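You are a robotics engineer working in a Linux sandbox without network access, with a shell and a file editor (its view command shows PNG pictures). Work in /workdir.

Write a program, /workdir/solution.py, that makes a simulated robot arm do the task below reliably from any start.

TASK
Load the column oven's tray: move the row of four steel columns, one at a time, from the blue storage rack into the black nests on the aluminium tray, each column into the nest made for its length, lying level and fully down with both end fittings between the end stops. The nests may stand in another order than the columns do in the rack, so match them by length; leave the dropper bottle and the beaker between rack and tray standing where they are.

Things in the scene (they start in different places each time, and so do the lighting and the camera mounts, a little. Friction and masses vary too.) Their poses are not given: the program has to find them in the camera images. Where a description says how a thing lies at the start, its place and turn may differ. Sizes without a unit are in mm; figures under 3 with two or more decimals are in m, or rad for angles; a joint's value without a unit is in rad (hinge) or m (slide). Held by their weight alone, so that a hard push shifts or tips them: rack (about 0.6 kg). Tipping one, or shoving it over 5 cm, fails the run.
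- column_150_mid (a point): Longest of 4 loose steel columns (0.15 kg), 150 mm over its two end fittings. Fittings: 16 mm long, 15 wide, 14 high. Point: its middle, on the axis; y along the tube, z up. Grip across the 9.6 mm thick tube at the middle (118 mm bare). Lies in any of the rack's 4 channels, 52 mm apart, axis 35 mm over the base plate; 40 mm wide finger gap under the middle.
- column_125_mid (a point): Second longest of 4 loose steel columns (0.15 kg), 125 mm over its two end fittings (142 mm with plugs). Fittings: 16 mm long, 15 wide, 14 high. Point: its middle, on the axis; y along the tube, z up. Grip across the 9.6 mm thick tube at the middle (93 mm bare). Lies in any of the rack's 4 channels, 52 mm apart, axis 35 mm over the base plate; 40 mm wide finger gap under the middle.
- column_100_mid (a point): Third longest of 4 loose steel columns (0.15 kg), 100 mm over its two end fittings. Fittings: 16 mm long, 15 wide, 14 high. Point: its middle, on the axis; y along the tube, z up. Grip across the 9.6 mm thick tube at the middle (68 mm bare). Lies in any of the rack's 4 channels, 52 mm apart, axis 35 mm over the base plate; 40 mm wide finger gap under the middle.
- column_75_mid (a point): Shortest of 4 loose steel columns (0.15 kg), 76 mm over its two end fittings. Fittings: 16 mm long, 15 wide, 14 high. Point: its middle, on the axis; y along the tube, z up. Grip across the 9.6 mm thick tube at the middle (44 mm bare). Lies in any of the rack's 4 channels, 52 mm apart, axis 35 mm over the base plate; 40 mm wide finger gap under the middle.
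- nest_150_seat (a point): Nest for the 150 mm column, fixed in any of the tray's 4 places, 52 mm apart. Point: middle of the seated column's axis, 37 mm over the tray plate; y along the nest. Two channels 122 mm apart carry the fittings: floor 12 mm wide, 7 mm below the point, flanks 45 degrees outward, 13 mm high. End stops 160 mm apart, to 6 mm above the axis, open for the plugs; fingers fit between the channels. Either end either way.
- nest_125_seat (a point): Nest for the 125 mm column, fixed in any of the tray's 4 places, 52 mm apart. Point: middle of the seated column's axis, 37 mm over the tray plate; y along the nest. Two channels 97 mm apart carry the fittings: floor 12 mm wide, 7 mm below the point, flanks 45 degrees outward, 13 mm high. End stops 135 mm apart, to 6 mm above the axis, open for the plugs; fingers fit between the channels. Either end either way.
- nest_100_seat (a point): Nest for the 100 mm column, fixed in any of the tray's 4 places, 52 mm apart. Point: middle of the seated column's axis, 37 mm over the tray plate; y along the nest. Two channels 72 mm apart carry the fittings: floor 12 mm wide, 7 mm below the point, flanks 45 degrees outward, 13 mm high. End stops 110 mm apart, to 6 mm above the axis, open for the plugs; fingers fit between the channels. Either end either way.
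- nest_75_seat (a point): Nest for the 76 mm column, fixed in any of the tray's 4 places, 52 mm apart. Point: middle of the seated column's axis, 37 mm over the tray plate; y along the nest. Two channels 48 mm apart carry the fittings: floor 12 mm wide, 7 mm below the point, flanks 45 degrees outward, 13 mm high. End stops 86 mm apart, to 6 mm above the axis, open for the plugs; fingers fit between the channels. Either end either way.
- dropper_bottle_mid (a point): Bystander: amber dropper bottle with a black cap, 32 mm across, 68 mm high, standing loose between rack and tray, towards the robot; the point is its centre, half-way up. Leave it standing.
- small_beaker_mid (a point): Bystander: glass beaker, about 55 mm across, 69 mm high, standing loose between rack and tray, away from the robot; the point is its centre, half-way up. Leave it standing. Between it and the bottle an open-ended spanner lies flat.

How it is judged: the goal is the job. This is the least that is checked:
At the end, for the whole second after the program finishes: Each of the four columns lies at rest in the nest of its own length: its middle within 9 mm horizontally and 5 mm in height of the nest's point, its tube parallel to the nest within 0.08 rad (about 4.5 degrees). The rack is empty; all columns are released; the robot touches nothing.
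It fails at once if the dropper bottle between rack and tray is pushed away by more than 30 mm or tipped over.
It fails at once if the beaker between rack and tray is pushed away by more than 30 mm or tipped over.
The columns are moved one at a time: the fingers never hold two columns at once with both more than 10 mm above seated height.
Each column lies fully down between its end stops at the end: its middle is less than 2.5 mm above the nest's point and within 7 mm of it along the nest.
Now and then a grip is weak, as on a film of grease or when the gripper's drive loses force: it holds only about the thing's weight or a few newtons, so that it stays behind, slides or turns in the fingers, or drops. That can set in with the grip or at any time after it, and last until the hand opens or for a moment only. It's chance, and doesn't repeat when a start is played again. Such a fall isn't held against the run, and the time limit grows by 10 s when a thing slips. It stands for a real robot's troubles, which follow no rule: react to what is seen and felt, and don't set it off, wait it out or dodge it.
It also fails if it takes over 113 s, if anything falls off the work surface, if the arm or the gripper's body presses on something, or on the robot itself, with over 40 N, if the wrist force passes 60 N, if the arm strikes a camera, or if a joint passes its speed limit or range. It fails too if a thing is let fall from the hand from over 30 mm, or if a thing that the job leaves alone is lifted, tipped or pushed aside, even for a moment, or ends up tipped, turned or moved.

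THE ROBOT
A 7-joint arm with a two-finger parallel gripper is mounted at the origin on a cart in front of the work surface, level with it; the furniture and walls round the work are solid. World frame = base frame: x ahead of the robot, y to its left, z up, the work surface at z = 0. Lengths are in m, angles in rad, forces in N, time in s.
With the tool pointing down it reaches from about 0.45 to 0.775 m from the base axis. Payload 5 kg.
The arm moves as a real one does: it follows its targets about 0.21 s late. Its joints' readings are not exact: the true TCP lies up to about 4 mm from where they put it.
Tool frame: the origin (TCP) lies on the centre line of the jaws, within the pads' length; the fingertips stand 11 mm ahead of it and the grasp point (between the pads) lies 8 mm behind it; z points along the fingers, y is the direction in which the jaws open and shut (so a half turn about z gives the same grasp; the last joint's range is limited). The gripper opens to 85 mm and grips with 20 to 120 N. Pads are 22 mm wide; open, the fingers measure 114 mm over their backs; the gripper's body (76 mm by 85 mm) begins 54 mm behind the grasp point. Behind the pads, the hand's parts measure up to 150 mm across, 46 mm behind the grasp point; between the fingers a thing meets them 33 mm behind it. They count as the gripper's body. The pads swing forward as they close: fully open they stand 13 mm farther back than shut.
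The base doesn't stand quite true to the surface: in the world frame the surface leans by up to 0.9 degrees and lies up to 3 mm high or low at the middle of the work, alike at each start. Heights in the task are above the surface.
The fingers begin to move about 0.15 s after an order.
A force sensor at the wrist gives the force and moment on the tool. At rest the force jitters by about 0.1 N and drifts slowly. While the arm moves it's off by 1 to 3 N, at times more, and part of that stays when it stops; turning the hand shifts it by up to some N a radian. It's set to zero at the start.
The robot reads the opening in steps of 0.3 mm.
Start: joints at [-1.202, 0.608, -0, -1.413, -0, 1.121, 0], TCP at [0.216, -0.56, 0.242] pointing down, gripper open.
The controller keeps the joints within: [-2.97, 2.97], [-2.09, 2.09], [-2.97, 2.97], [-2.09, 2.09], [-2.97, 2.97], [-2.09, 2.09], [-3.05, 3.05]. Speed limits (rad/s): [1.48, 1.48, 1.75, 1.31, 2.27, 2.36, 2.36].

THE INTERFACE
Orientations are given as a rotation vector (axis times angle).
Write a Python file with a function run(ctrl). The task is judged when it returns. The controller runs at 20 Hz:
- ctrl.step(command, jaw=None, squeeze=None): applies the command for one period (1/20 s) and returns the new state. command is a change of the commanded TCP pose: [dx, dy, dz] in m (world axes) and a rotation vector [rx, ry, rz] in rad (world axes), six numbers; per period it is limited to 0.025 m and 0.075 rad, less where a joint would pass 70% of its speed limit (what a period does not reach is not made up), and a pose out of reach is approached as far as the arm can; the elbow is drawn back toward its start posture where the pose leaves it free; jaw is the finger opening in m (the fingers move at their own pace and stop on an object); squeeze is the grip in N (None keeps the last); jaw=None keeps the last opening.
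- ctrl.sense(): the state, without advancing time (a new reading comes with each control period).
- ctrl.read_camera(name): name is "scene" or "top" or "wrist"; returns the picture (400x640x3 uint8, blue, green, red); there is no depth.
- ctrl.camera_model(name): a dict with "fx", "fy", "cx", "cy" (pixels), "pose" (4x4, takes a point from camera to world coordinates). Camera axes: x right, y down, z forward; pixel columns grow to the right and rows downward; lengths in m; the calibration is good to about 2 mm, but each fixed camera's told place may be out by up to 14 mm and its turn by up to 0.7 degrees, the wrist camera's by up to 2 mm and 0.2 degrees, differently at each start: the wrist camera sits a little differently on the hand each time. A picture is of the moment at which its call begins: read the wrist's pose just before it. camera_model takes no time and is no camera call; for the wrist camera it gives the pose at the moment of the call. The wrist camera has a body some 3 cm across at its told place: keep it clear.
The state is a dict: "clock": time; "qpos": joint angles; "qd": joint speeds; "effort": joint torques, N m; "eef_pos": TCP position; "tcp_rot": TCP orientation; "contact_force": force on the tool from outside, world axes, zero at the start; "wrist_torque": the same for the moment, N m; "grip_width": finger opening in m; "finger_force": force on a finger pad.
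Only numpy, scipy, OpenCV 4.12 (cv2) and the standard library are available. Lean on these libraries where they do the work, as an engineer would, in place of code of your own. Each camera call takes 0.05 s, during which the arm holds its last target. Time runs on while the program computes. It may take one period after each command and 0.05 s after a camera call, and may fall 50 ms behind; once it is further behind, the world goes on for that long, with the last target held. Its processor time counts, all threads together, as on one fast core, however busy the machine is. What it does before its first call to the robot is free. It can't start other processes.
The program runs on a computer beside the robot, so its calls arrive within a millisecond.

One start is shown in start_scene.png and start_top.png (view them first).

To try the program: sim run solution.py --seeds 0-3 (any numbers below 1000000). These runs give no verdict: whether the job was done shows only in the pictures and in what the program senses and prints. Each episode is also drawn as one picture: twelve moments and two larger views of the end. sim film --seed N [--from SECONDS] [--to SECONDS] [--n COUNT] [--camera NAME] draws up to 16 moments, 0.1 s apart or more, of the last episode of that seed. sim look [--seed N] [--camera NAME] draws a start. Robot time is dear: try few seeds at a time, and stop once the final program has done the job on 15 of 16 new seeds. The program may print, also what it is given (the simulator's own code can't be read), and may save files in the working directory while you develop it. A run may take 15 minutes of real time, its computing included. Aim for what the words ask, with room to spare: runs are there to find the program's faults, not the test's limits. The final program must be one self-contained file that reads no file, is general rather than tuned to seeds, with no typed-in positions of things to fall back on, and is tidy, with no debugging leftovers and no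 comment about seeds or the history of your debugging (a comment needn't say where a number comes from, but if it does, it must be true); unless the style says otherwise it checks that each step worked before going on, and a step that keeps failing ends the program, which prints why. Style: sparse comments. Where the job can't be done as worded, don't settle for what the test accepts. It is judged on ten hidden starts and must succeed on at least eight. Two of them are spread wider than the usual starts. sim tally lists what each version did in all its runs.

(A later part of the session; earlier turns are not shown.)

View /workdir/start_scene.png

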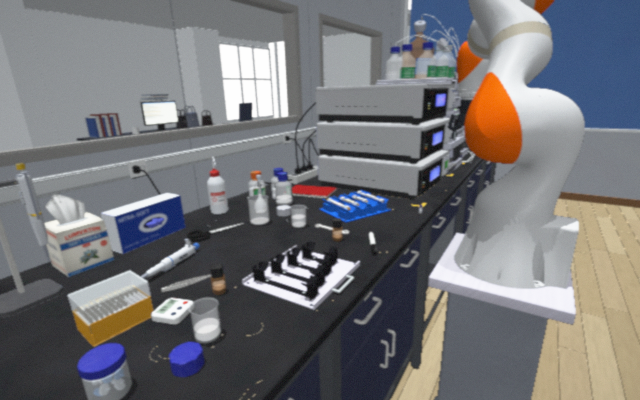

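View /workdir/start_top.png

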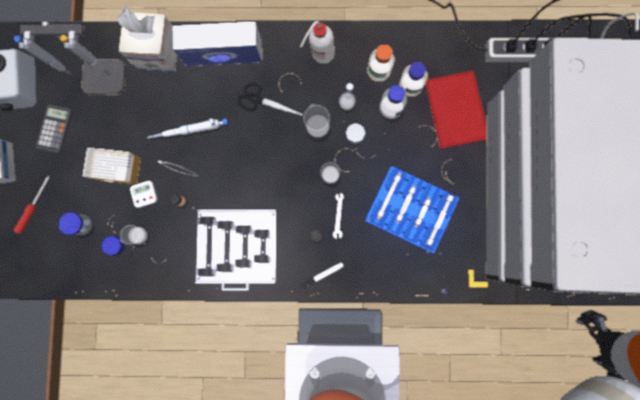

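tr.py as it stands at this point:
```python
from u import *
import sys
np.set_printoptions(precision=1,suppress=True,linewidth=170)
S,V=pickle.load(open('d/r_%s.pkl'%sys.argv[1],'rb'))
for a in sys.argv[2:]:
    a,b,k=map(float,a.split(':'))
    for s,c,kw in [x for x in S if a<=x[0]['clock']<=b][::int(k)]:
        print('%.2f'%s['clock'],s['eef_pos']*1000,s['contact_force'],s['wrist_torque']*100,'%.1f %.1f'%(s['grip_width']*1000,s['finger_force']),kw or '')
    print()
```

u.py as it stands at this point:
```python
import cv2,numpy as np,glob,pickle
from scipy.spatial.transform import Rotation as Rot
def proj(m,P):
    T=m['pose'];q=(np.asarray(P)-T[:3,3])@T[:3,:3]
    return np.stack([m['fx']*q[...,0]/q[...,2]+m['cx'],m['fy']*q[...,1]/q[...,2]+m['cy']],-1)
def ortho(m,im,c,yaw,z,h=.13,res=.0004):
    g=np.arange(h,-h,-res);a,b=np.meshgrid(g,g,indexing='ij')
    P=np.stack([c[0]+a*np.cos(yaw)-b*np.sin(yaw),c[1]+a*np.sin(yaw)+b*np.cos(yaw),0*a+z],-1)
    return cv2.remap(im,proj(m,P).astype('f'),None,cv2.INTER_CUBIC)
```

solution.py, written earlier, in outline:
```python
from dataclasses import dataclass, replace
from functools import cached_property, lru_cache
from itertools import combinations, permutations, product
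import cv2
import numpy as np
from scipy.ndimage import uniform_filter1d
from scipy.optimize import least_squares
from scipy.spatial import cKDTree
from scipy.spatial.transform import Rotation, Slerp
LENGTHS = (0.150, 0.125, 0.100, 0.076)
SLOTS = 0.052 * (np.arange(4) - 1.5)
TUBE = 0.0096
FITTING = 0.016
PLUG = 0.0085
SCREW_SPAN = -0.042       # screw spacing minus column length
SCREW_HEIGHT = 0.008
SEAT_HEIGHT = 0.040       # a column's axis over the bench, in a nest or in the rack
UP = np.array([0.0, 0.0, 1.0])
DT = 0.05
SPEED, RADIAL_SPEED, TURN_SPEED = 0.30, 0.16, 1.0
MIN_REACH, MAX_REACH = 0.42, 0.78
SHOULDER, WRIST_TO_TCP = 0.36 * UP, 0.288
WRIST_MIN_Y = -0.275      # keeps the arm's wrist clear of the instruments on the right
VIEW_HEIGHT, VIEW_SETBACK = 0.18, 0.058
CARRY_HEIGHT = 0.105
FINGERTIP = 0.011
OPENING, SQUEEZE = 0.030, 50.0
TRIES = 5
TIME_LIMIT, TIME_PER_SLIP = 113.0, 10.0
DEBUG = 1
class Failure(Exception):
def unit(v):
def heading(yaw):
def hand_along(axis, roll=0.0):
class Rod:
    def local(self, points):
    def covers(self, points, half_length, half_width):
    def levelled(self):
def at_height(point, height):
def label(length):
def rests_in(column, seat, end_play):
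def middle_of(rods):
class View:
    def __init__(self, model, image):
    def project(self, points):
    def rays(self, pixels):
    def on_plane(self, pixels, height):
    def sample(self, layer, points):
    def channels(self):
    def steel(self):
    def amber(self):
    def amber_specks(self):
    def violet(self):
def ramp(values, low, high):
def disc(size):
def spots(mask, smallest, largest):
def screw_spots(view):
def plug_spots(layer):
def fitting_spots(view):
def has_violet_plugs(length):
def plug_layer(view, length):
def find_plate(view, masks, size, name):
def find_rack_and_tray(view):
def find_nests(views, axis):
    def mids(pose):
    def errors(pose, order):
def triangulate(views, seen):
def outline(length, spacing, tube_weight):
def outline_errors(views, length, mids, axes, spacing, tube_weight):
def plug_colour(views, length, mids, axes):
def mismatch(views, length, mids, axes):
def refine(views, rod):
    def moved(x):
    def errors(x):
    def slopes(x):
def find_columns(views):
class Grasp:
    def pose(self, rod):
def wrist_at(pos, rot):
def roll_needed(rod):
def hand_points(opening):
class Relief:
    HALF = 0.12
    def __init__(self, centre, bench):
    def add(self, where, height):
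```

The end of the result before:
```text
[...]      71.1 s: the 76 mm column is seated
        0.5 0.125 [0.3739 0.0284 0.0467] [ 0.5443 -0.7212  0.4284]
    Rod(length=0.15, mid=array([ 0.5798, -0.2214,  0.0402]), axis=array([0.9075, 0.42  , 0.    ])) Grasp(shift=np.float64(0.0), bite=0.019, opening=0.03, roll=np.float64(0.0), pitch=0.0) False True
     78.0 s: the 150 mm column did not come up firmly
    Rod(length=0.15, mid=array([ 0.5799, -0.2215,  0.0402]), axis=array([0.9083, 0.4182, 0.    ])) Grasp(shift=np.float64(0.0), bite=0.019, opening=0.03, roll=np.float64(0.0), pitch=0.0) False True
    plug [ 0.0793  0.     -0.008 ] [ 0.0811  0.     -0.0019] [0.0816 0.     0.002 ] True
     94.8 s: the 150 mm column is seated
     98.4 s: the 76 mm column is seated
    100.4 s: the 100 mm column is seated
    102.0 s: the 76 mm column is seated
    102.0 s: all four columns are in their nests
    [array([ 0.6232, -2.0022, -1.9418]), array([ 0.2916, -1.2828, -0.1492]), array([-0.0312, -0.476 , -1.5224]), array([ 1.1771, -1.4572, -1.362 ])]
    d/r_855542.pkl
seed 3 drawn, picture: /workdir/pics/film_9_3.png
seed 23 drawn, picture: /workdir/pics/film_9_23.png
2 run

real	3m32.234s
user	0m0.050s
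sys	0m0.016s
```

```bash
cd /workdir; python3 tr.py 749638 27.2:29.4:2 34.2:36:2 41:49.5:5; python3 tr.py 855542 77.2:79:2;  python3 -c "
from u import *
import solution as S
np.set_printoptions(precision=4,suppress=True,linewidth=150)
_,V=pickle.load(open('d/r_855542.pkl','rb'));V=[v for v in V if v[3]['clock']>91];print([(round(v[3]['clock'],1),v[3]['eef_pos']) for v in V])
V=[S.View(v[1],v[2]) for v in V]
for k in (2,3):print(S.find_columns(V[:k]))
o=np.vstack([np.hstack([v.image[:260,130:520] for v in V[:3]]),np.hstack([cv2.cvtColor((v.steel*255).astype('u1'),8)[:260,130:520] for v in V[:3]]),np.hstack([(np.dstack([v.violet,v.amber_specks,v.amber])*255).astype('u1')[:260,130:520] for v in V[:3]])])
cv2.imwrite('d/m.png',cv2.resize(o,None,fx=1.65,fy=1.65))"
```

View /workdir/d/m.png

```text
27.20 [457.7 269.4  38.5] [-0.6  0.5  0.3] [-0.7 -1.4  1.8] 30.1 0.0 
27.30 [457.7 269.5  37.7] [-0.5  0.7  0.3] [-0.5 -1.1  1.7] 30.1 0.0 {'jaw': 0, 'squeeze': 50.0}
27.40 [457.7 269.5  37.4] [-0.4  0.4  0. ] [-1.1 -1.3  2.2] 30.1 0.0 {'jaw': 0, 'squeeze': 50.0}
27.50 [457.8 269.5  37.2] [-0.4  0.3  0.1] [-0.8 -0.3  1. ] 16.6 0.0 
27.60 [457.8 269.5  37.3] [-1.6  0.1  5.2] [-11.1  21.6   2.1] 7.6 48.8 
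27.75 [457.8 269.5  37.3] [-0.3  0.3  1. ] [ 1.5 -9.4  4.4] 7.6 48.7 
27.85 [457.7 269.4  37.4] [-0.3  0.7 -1.4] [ 1.9 -2.9  1.7] 9.1 11.7 
27.95 [457.7 269.5  38.2] [-0.7  0.3 -0.6] [-6.4  1.1  1.9] 9.1 9.1 
28.05 [457.8 269.5  38. ] [-0.4  0.3  0.6] [-1.2 -1.4  2.1] 9.1 9.0 
28.15 [457.8 269.5  37.7] [-0.5  0.6  0.8] [-1.1 -1.   3.2] 9.1 9.0 
28.25 [457.8 269.5  37.5] [-0.6  0.5  0.8] [-0.4 -1.1  2. ] 9.1 9.0 
28.35 [457.8 269.5  37.2] [-0.2  0.5  0.7] [-0.6 -0.4  2.2] 9.1 9.0 
28.45 [457.8 269.5  37. ] [-0.5  0.2  0.7] [-0.9 -0.4  2.1] 9.1 9.0 
28.55 [457.8 269.5  36.8] [-0.3  0.2  0.7] [-1.  -1.4  1.9] 9.1 9.0 {'jaw': 0.03, 'squeeze': 50.0}
28.65 [457.8 269.5  36.8] [-0.5  0.2  0.7] [-1.5 -0.7  2. ] 9.1 9.0 {'jaw': 0.03, 'squeeze': 50.0}
28.75 [457.8 269.5  36.7] [-0.4  0.3 -0.2] [-1.4 -0.1  1.9] 22.5 0.0 
28.85 [457.7 269.5  36.7] [-0.5  0.4 -0.2] [-1.3 -1.2  1.5] 30.1 0.0 
28.95 [457.8 269.5  36.7] [-0.4  0.3 -0.3] [-1.6 -0.8  2. ] 30.1 0.0 
29.05 [457.7 269.4  37. ] [-0.6  0.7 -0.1] [-1.6 -0.6  1.7] 30.1 0.0 
29.15 [457.7 269.4  38.8] [-0.5  1.2 -0.5] [-1.4 -0.9  0.5] 30.1 0.0 
29.25 [457.7 269.4  42.8] [-0.8  0.6 -0.4] [-1.5 -0.7  2.1] 30.1 0.0 
29.35 [457.8 269.5  49. ] [-1.6  0.4 -0.4] [-0.8 -1.1  2.1] 30.1 0.0 

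34.20 [457.6 267.8  43.5] [-0.3  1.  -0.1] [-0.2 -0.7  1.8] 30.1 0.0 
34.30 [457.5 267.8  40.5] [-0.5  0.7 -0. ] [-0.9 -0.9  1. ] 30.1 0.0 
34.40 [457.5 267.8  38.8] [0.1 0.3 0.3] [-1.2 -0.1  1.1] 30.1 0.0 
34.50 [457.6 267.8  38. ] [-0.2  0.3 -0.2] [-0.7 -1.2  1.5] 30.1 0.0 {'jaw': 0, 'squeeze': 50.0}
34.60 [457.6 267.8  37.7] [-0.5  0.4  0.1] [-0.4 -0.6  2.4] 30.1 0.0 {'jaw': 0, 'squeeze': 50.0}
34.70 [457.6 267.8  37.5] [-0.6  0.5  0.1] [ 0.1 -1.   2.1] 16.6 0.0 
34.80 [457.7 268.   37.6] [-1.   2.3  4.9] [36.5  7.2  4.1] 7.6 48.8 
34.95 [457.7 268.   37.6] [-1.1  2.2  5.3] [35.7  9.2  3.8] 7.6 48.8 
35.05 [457.6 267.9  37.7] [-0.5  1.4 -0.6] [24.  -4.3  4.3] 9.3 5.3 
35.15 [457.6 267.9  37.9] [-0.6  1.   0.5] [13.1  0.4  4.1] 9.3 4.2 
35.25 [457.6 268.   37.8] [-0.4  1.   0.6] [16.6 -1.9  4.4] 9.3 4.2 
35.35 [457.6 268.   37.7] [-0.5  1.2  0.7] [16.1 -2.9  4.9] 9.3 4.2 
35.45 [457.6 268.   37.5] [-0.8  1.4  0.2] [19.2 -3.4  4.4] 9.3 4.2 
35.55 [457.6 268.   37.4] [-0.6  1.7  0.4] [26.9 -3.9  4.2] 9.3 4.2 
35.65 [457.6 268.   37.2] [-0.6  2.   0.2] [32.7 -4.2  4.2] 9.3 4.2 
35.75 [457.6 268.   37.1] [-0.5  1.9 -0.1] [32.7 -4.8  5. ] 9.3 4.2 {'jaw': 0.03, 'squeeze': 50.0}
35.85 [457.6 267.9  37. ] [-0.6  0.  -0.1] [-2.2 -0.6  2.2] 15.2 0.0 {'jaw': 0.03, 'squeeze': 50.0}
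35.95 [457.6 267.8  37. ] [-0.8  0.2 -0.1] [-1.6 -0.5  2.3] 29.2 0.0 

41.01 [457.6 266.9  64.4] [-0.2 -0.1  0.2] [-1.  -1.5  2.5] 30.1 0.0 
41.26 [457.6 266.9  52.3] [-0.3  0.1  0.5] [ 0.2 -0.9  1.2] 30.1 0.0 
41.51 [457.6 266.9  41.7] [-0.6  0.4 -0.4] [-1.  -1.1  1.7] 30.1 0.0 
41.76 [457.6 266.9  37.8] [-0.5  0.4  0.1] [-0.8 -0.5  0.9] 30.1 0.0 {'jaw': 0, 'squeeze': 50.0}
42.01 [457.7 267.1  37.4] [1.7 8.8 4.8] [106.5 -14.2   2.6] 9.3 4.1 
42.31 [457.6 267.1  37.6] [-0.2  1.2 -1.4] [20.8 -5.9  4.7] 7.6 48.6 
42.56 [457.5 266.8  43.6] [ 0.2  0.6 -2.6] [-1.4 -0.4  1.1] 7.6 48.7 
42.81 [457.6 266.9  57.5] [-1.1  0.7 -2.5] [-1.8 -0.7  2.1] 7.6 48.7 
43.06 [457.5 266.9  66.7] [-0.6  1.  -2.5] [-2.1 -0.8  2.1] 8.8 20.5 
43.31 [459.3 258.2  85.6] [-1.2  0.5 -4. ] [9.5 2.2 1.3] 7.6 48.6 
43.56 [469.  211.3 102.1] [-0.3  1.  -2.9] [3.8 1.1 1.6] 7.6 48.7 
43.81 [482.7 141.4 104.7] [-0.1 -1.8 -1.9] [ 0.2 -1.2  3. ] 7.6 48.7 
44.06 [496.7  68.2 104.9] [-0.5  0.6 -1.9] [-0.5 -0.5  1.5] 7.6 48.7 
44.31 [510.7  -5.2 105. ] [-0.6 -1.1 -3.1] [-1.1 -0.5  1.9] 7.6 48.7 
44.56 [524.7 -78.7 105. ] [0.4 2.2 0. ] [-0.7 -0.5  1.7] 7.6 48.7 
44.81 [ 538.7 -152.2  105. ] [ 2.2  1.5 -2.8] [-3.6 -1.5  2. ] 7.6 48.7 
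45.06 [ 548.7 -209.   104.9] [ 0.4 -1.7 -3.1] [-13.1  -2.3   1.4] 7.6 48.7 
45.36 [ 551.5 -226.7  101.7] [-0.  -0.  -0.6] [-1.7 -1.   2.5] 7.6 48.7 
45.61 [ 551.7 -228.    81.6] [-0.  -0.2 -1.6] [-1.2 -0.6  2.2] 7.6 48.7 
45.86 [ 551.5 -228.    64.8] [ 0.   1.6 -2.6] [ 0.3 -0.6  1.4] 7.6 48.7 
46.11 [ 551.5 -228.    61.7] [-0.6  0.4 -1.9] [ 0.2 -0.9  2.9] 7.6 48.7 
46.36 [ 551.5 -228.    61.1] [-0.6  0.6 -1.9] [-0.8 -0.5  3.2] 7.6 48.7 
46.61 [ 551.5 -228.    59.6] [-0.4  0.5 -2.1] [-0.3 -0.2  2.3] 7.6 48.7 
46.86 [ 551.5 -228.    57.7] [-0.5  0.2 -1.5] [ 0.2 -0.5  1.8] 7.6 48.7 
47.11 [ 551.5 -228.    55.7] [-0.9  0.2 -1.9] [ 0.8 -0.9  1.3] 7.6 48.7 
47.36 [ 551.5 -228.    53.7] [-0.5  0.4 -2.2] [ 1.4 -0.3  1.6] 7.6 48.7 
47.61 [ 551.5 -228.    51.7] [-0.2  0.6 -1.8] [-0.1 -0.2  2.3] 7.6 48.7 
47.86 [ 551.5 -228.    49.7] [-0.2  0.5 -1.7] [ 0.9 -0.4  1.1] 7.6 48.7 
48.11 [ 551.5 -228.    47.7] [-0.1  0.6 -2.2] [ 0.3 -0.2  0.6] 7.6 48.7 
48.36 [ 551.5 -228.    45.7] [-0.   0.  -1.9] [-0.6 -0.5  0.8] 7.6 48.7 
48.61 [ 551.5 -228.    43.7] [-0.1  0.2 -2. ] [ 0.6 -0.2  0.2] 7.6 48.7 
48.86 [ 551.5 -228.    41.7] [-0.3  1.  -1.8] [-0.3  0.2  0.5] 7.6 48.7 
49.11 [ 551.5 -228.    39.7] [-0.4  0.6 -1.4] [ 1.  -0.4  1.5] 7.6 48.7 
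49.36 [ 551.5 -228.    37.7] [-0.   0.6 -2. ] [ 0.9 -0.7  1.5] 7.6 48.7 

77.24 [ 579.8 -221.3   35.3] [ 0.3 -0.5 -0.5] [-0.8 -0.7 -0.4] 30.1 0.0 
77.34 [ 579.8 -221.3   33.5] [ 0.2 -0.1 -0.4] [-0.7  0.4 -0.1] 30.1 0.0 
77.44 [ 579.8 -221.3   32.8] [-0.3 -0.3 -0.2] [-1.   0.  -0.1] 30.1 0.0 {'jaw': 0, 'squeeze': 50.0}
77.54 [ 579.8 -221.3   32.4] [-0.3 -0.3 -0.3] [-0.8  0.4 -0.1] 30.1 0.0 {'jaw': 0, 'squeeze': 50.0}
77.64 [ 579.8 -221.3   32.3] [-0.2 -0.3 -0.2] [-0.6 -0.1 -0.4] 16.6 0.0 
77.74 [ 579.8 -221.4   32.3] [-1.3  0.1  3.3] [ 6.2 20.9  1. ] 7.6 48.7 
77.89 [ 579.8 -221.4   32.3] [-1.5 -0.1  3.6] [ 2.1 22.1  1. ] 7.6 48.7 
77.99 [ 579.8 -221.3   32.5] [-0.1 -0.2 -1.8] [-3.3  0.3 -0.2] 9.1 11.8 
78.09 [ 579.8 -221.3   33.2] [-0.3 -0.1 -0.7] [ 1.7  3.9 -0.1] 9.1 8.6 
78.19 [ 579.8 -221.3   33. ] [-0.2 -0.4  0.7] [-5.7 -2.   0.4] 9.1 8.6 
78.29 [ 579.8 -221.3   32.7] [-0.1 -0.8  0.9] [-8.5 -4.1  0.6] 9.1 8.6 
78.39 [ 579.8 -221.3   32.5] [-0.2 -0.6  0.8] [-8.  -3.   0.7] 9.1 8.6 
78.49 [ 579.8 -221.3   32.3] [-0.3 -0.5  0.6] [-5.9 -1.8  0.5] 9.1 8.6 
78.59 [ 579.8 -221.3   32.1] [-0.1 -0.2  0.6] [-2.2 -0.6  0.2] 9.1 8.6 
78.69 [ 579.8 -221.3   31.9] [-0.2 -0.4  0.7] [-1.1  0.9 -0.1] 9.1 8.6 {'jaw': 0.03, 'squeeze': 50.0}
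78.79 [ 579.8 -221.4   31.8] [-0.4 -0.2  0.9] [0.5 1.3 0.1] 9.1 8.6 {'jaw': 0.03, 'squeeze': 50.0}
78.89 [ 579.8 -221.3   31.7] [-0.5 -0.4 -0.4] [-1.1  1.2  0.1] 22.5 0.0 
78.99 [ 579.8 -221.3   31.7] [-0.4 -0.1 -0.3] [-0.8  0.4  0.4] 30.1 0.0 

[(93.6, array([0.3482, 0.2457, 0.179 ])), (94.8, array([0.3689, 0.3525, 0.18  ])), (95.3, array([0.3692, 0.3537, 0.18  ])), (96.5, array([0.3478, 0.2471, 0.18  ])), (97.3, array([0.3543, 0.2262, 0.18  ])), (98.4, array([0.3643, 0.3246, 0.18  ])), (99.2, array([0.3689, 0.3523, 0.18  ])), (100.4, array([0.3478, 0.2471, 0.18  ])), (100.8, array([0.3474, 0.2459, 0.18  ])), (102.0, array([0.3689, 0.3525, 0.18  ]))]
{0.125: Rod(length=0.125, mid=array([0.4232, 0.3272, 0.0424]), axis=array([ 0.9793, -0.2017,  0.0185])), 0.15: Rod(length=0.15, mid=array([0.4028, 0.2245, 0.0403]), axis=array([ 0.9807, -0.1953,  0.0076])), 0.1: Rod(length=0.1, mid=array([0.4333, 0.379 , 0.0412]), axis=array([ 0.9764, -0.2113,  0.044 ])), 0.076: Rod(length=0.076, mid=array([0.4137, 0.2759, 0.0412]), axis=array([ 0.9796, -0.1859,  0.0764]))}
    0.202 0.076 [0.4136 0.2757 0.041 ] [ 0.9799 -0.1796  0.087 ]
    0.202 0.076 [0.4136 0.2757 0.0409] [ 0.98   -0.1797  0.086 ]
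    0.203 0.076 [0.4135 0.2758 0.041 ] [ 0.9796 -0.1792  0.091 ]
{0.125: Rod(length=0.125, mid=array([0.4232, 0.327 , 0.0423]), axis=array([ 0.9793, -0.201 ,  0.0216])), 0.1: Rod(length=0.1, mid=array([0.4333, 0.3788, 0.041 ]), axis=array([ 0.9763, -0.2103,  0.0507])), 0.15: Rod(length=0.15, mid=array([0.4026, 0.2244, 0.0403]), axis=array([ 0.981 , -0.1935,  0.0132])), 0.076: Rod(length=0.076, mid=array([0.4136, 0.2757, 0.041 ]), axis=array([ 0.9799, -0.1796,  0.087 ]))}
```

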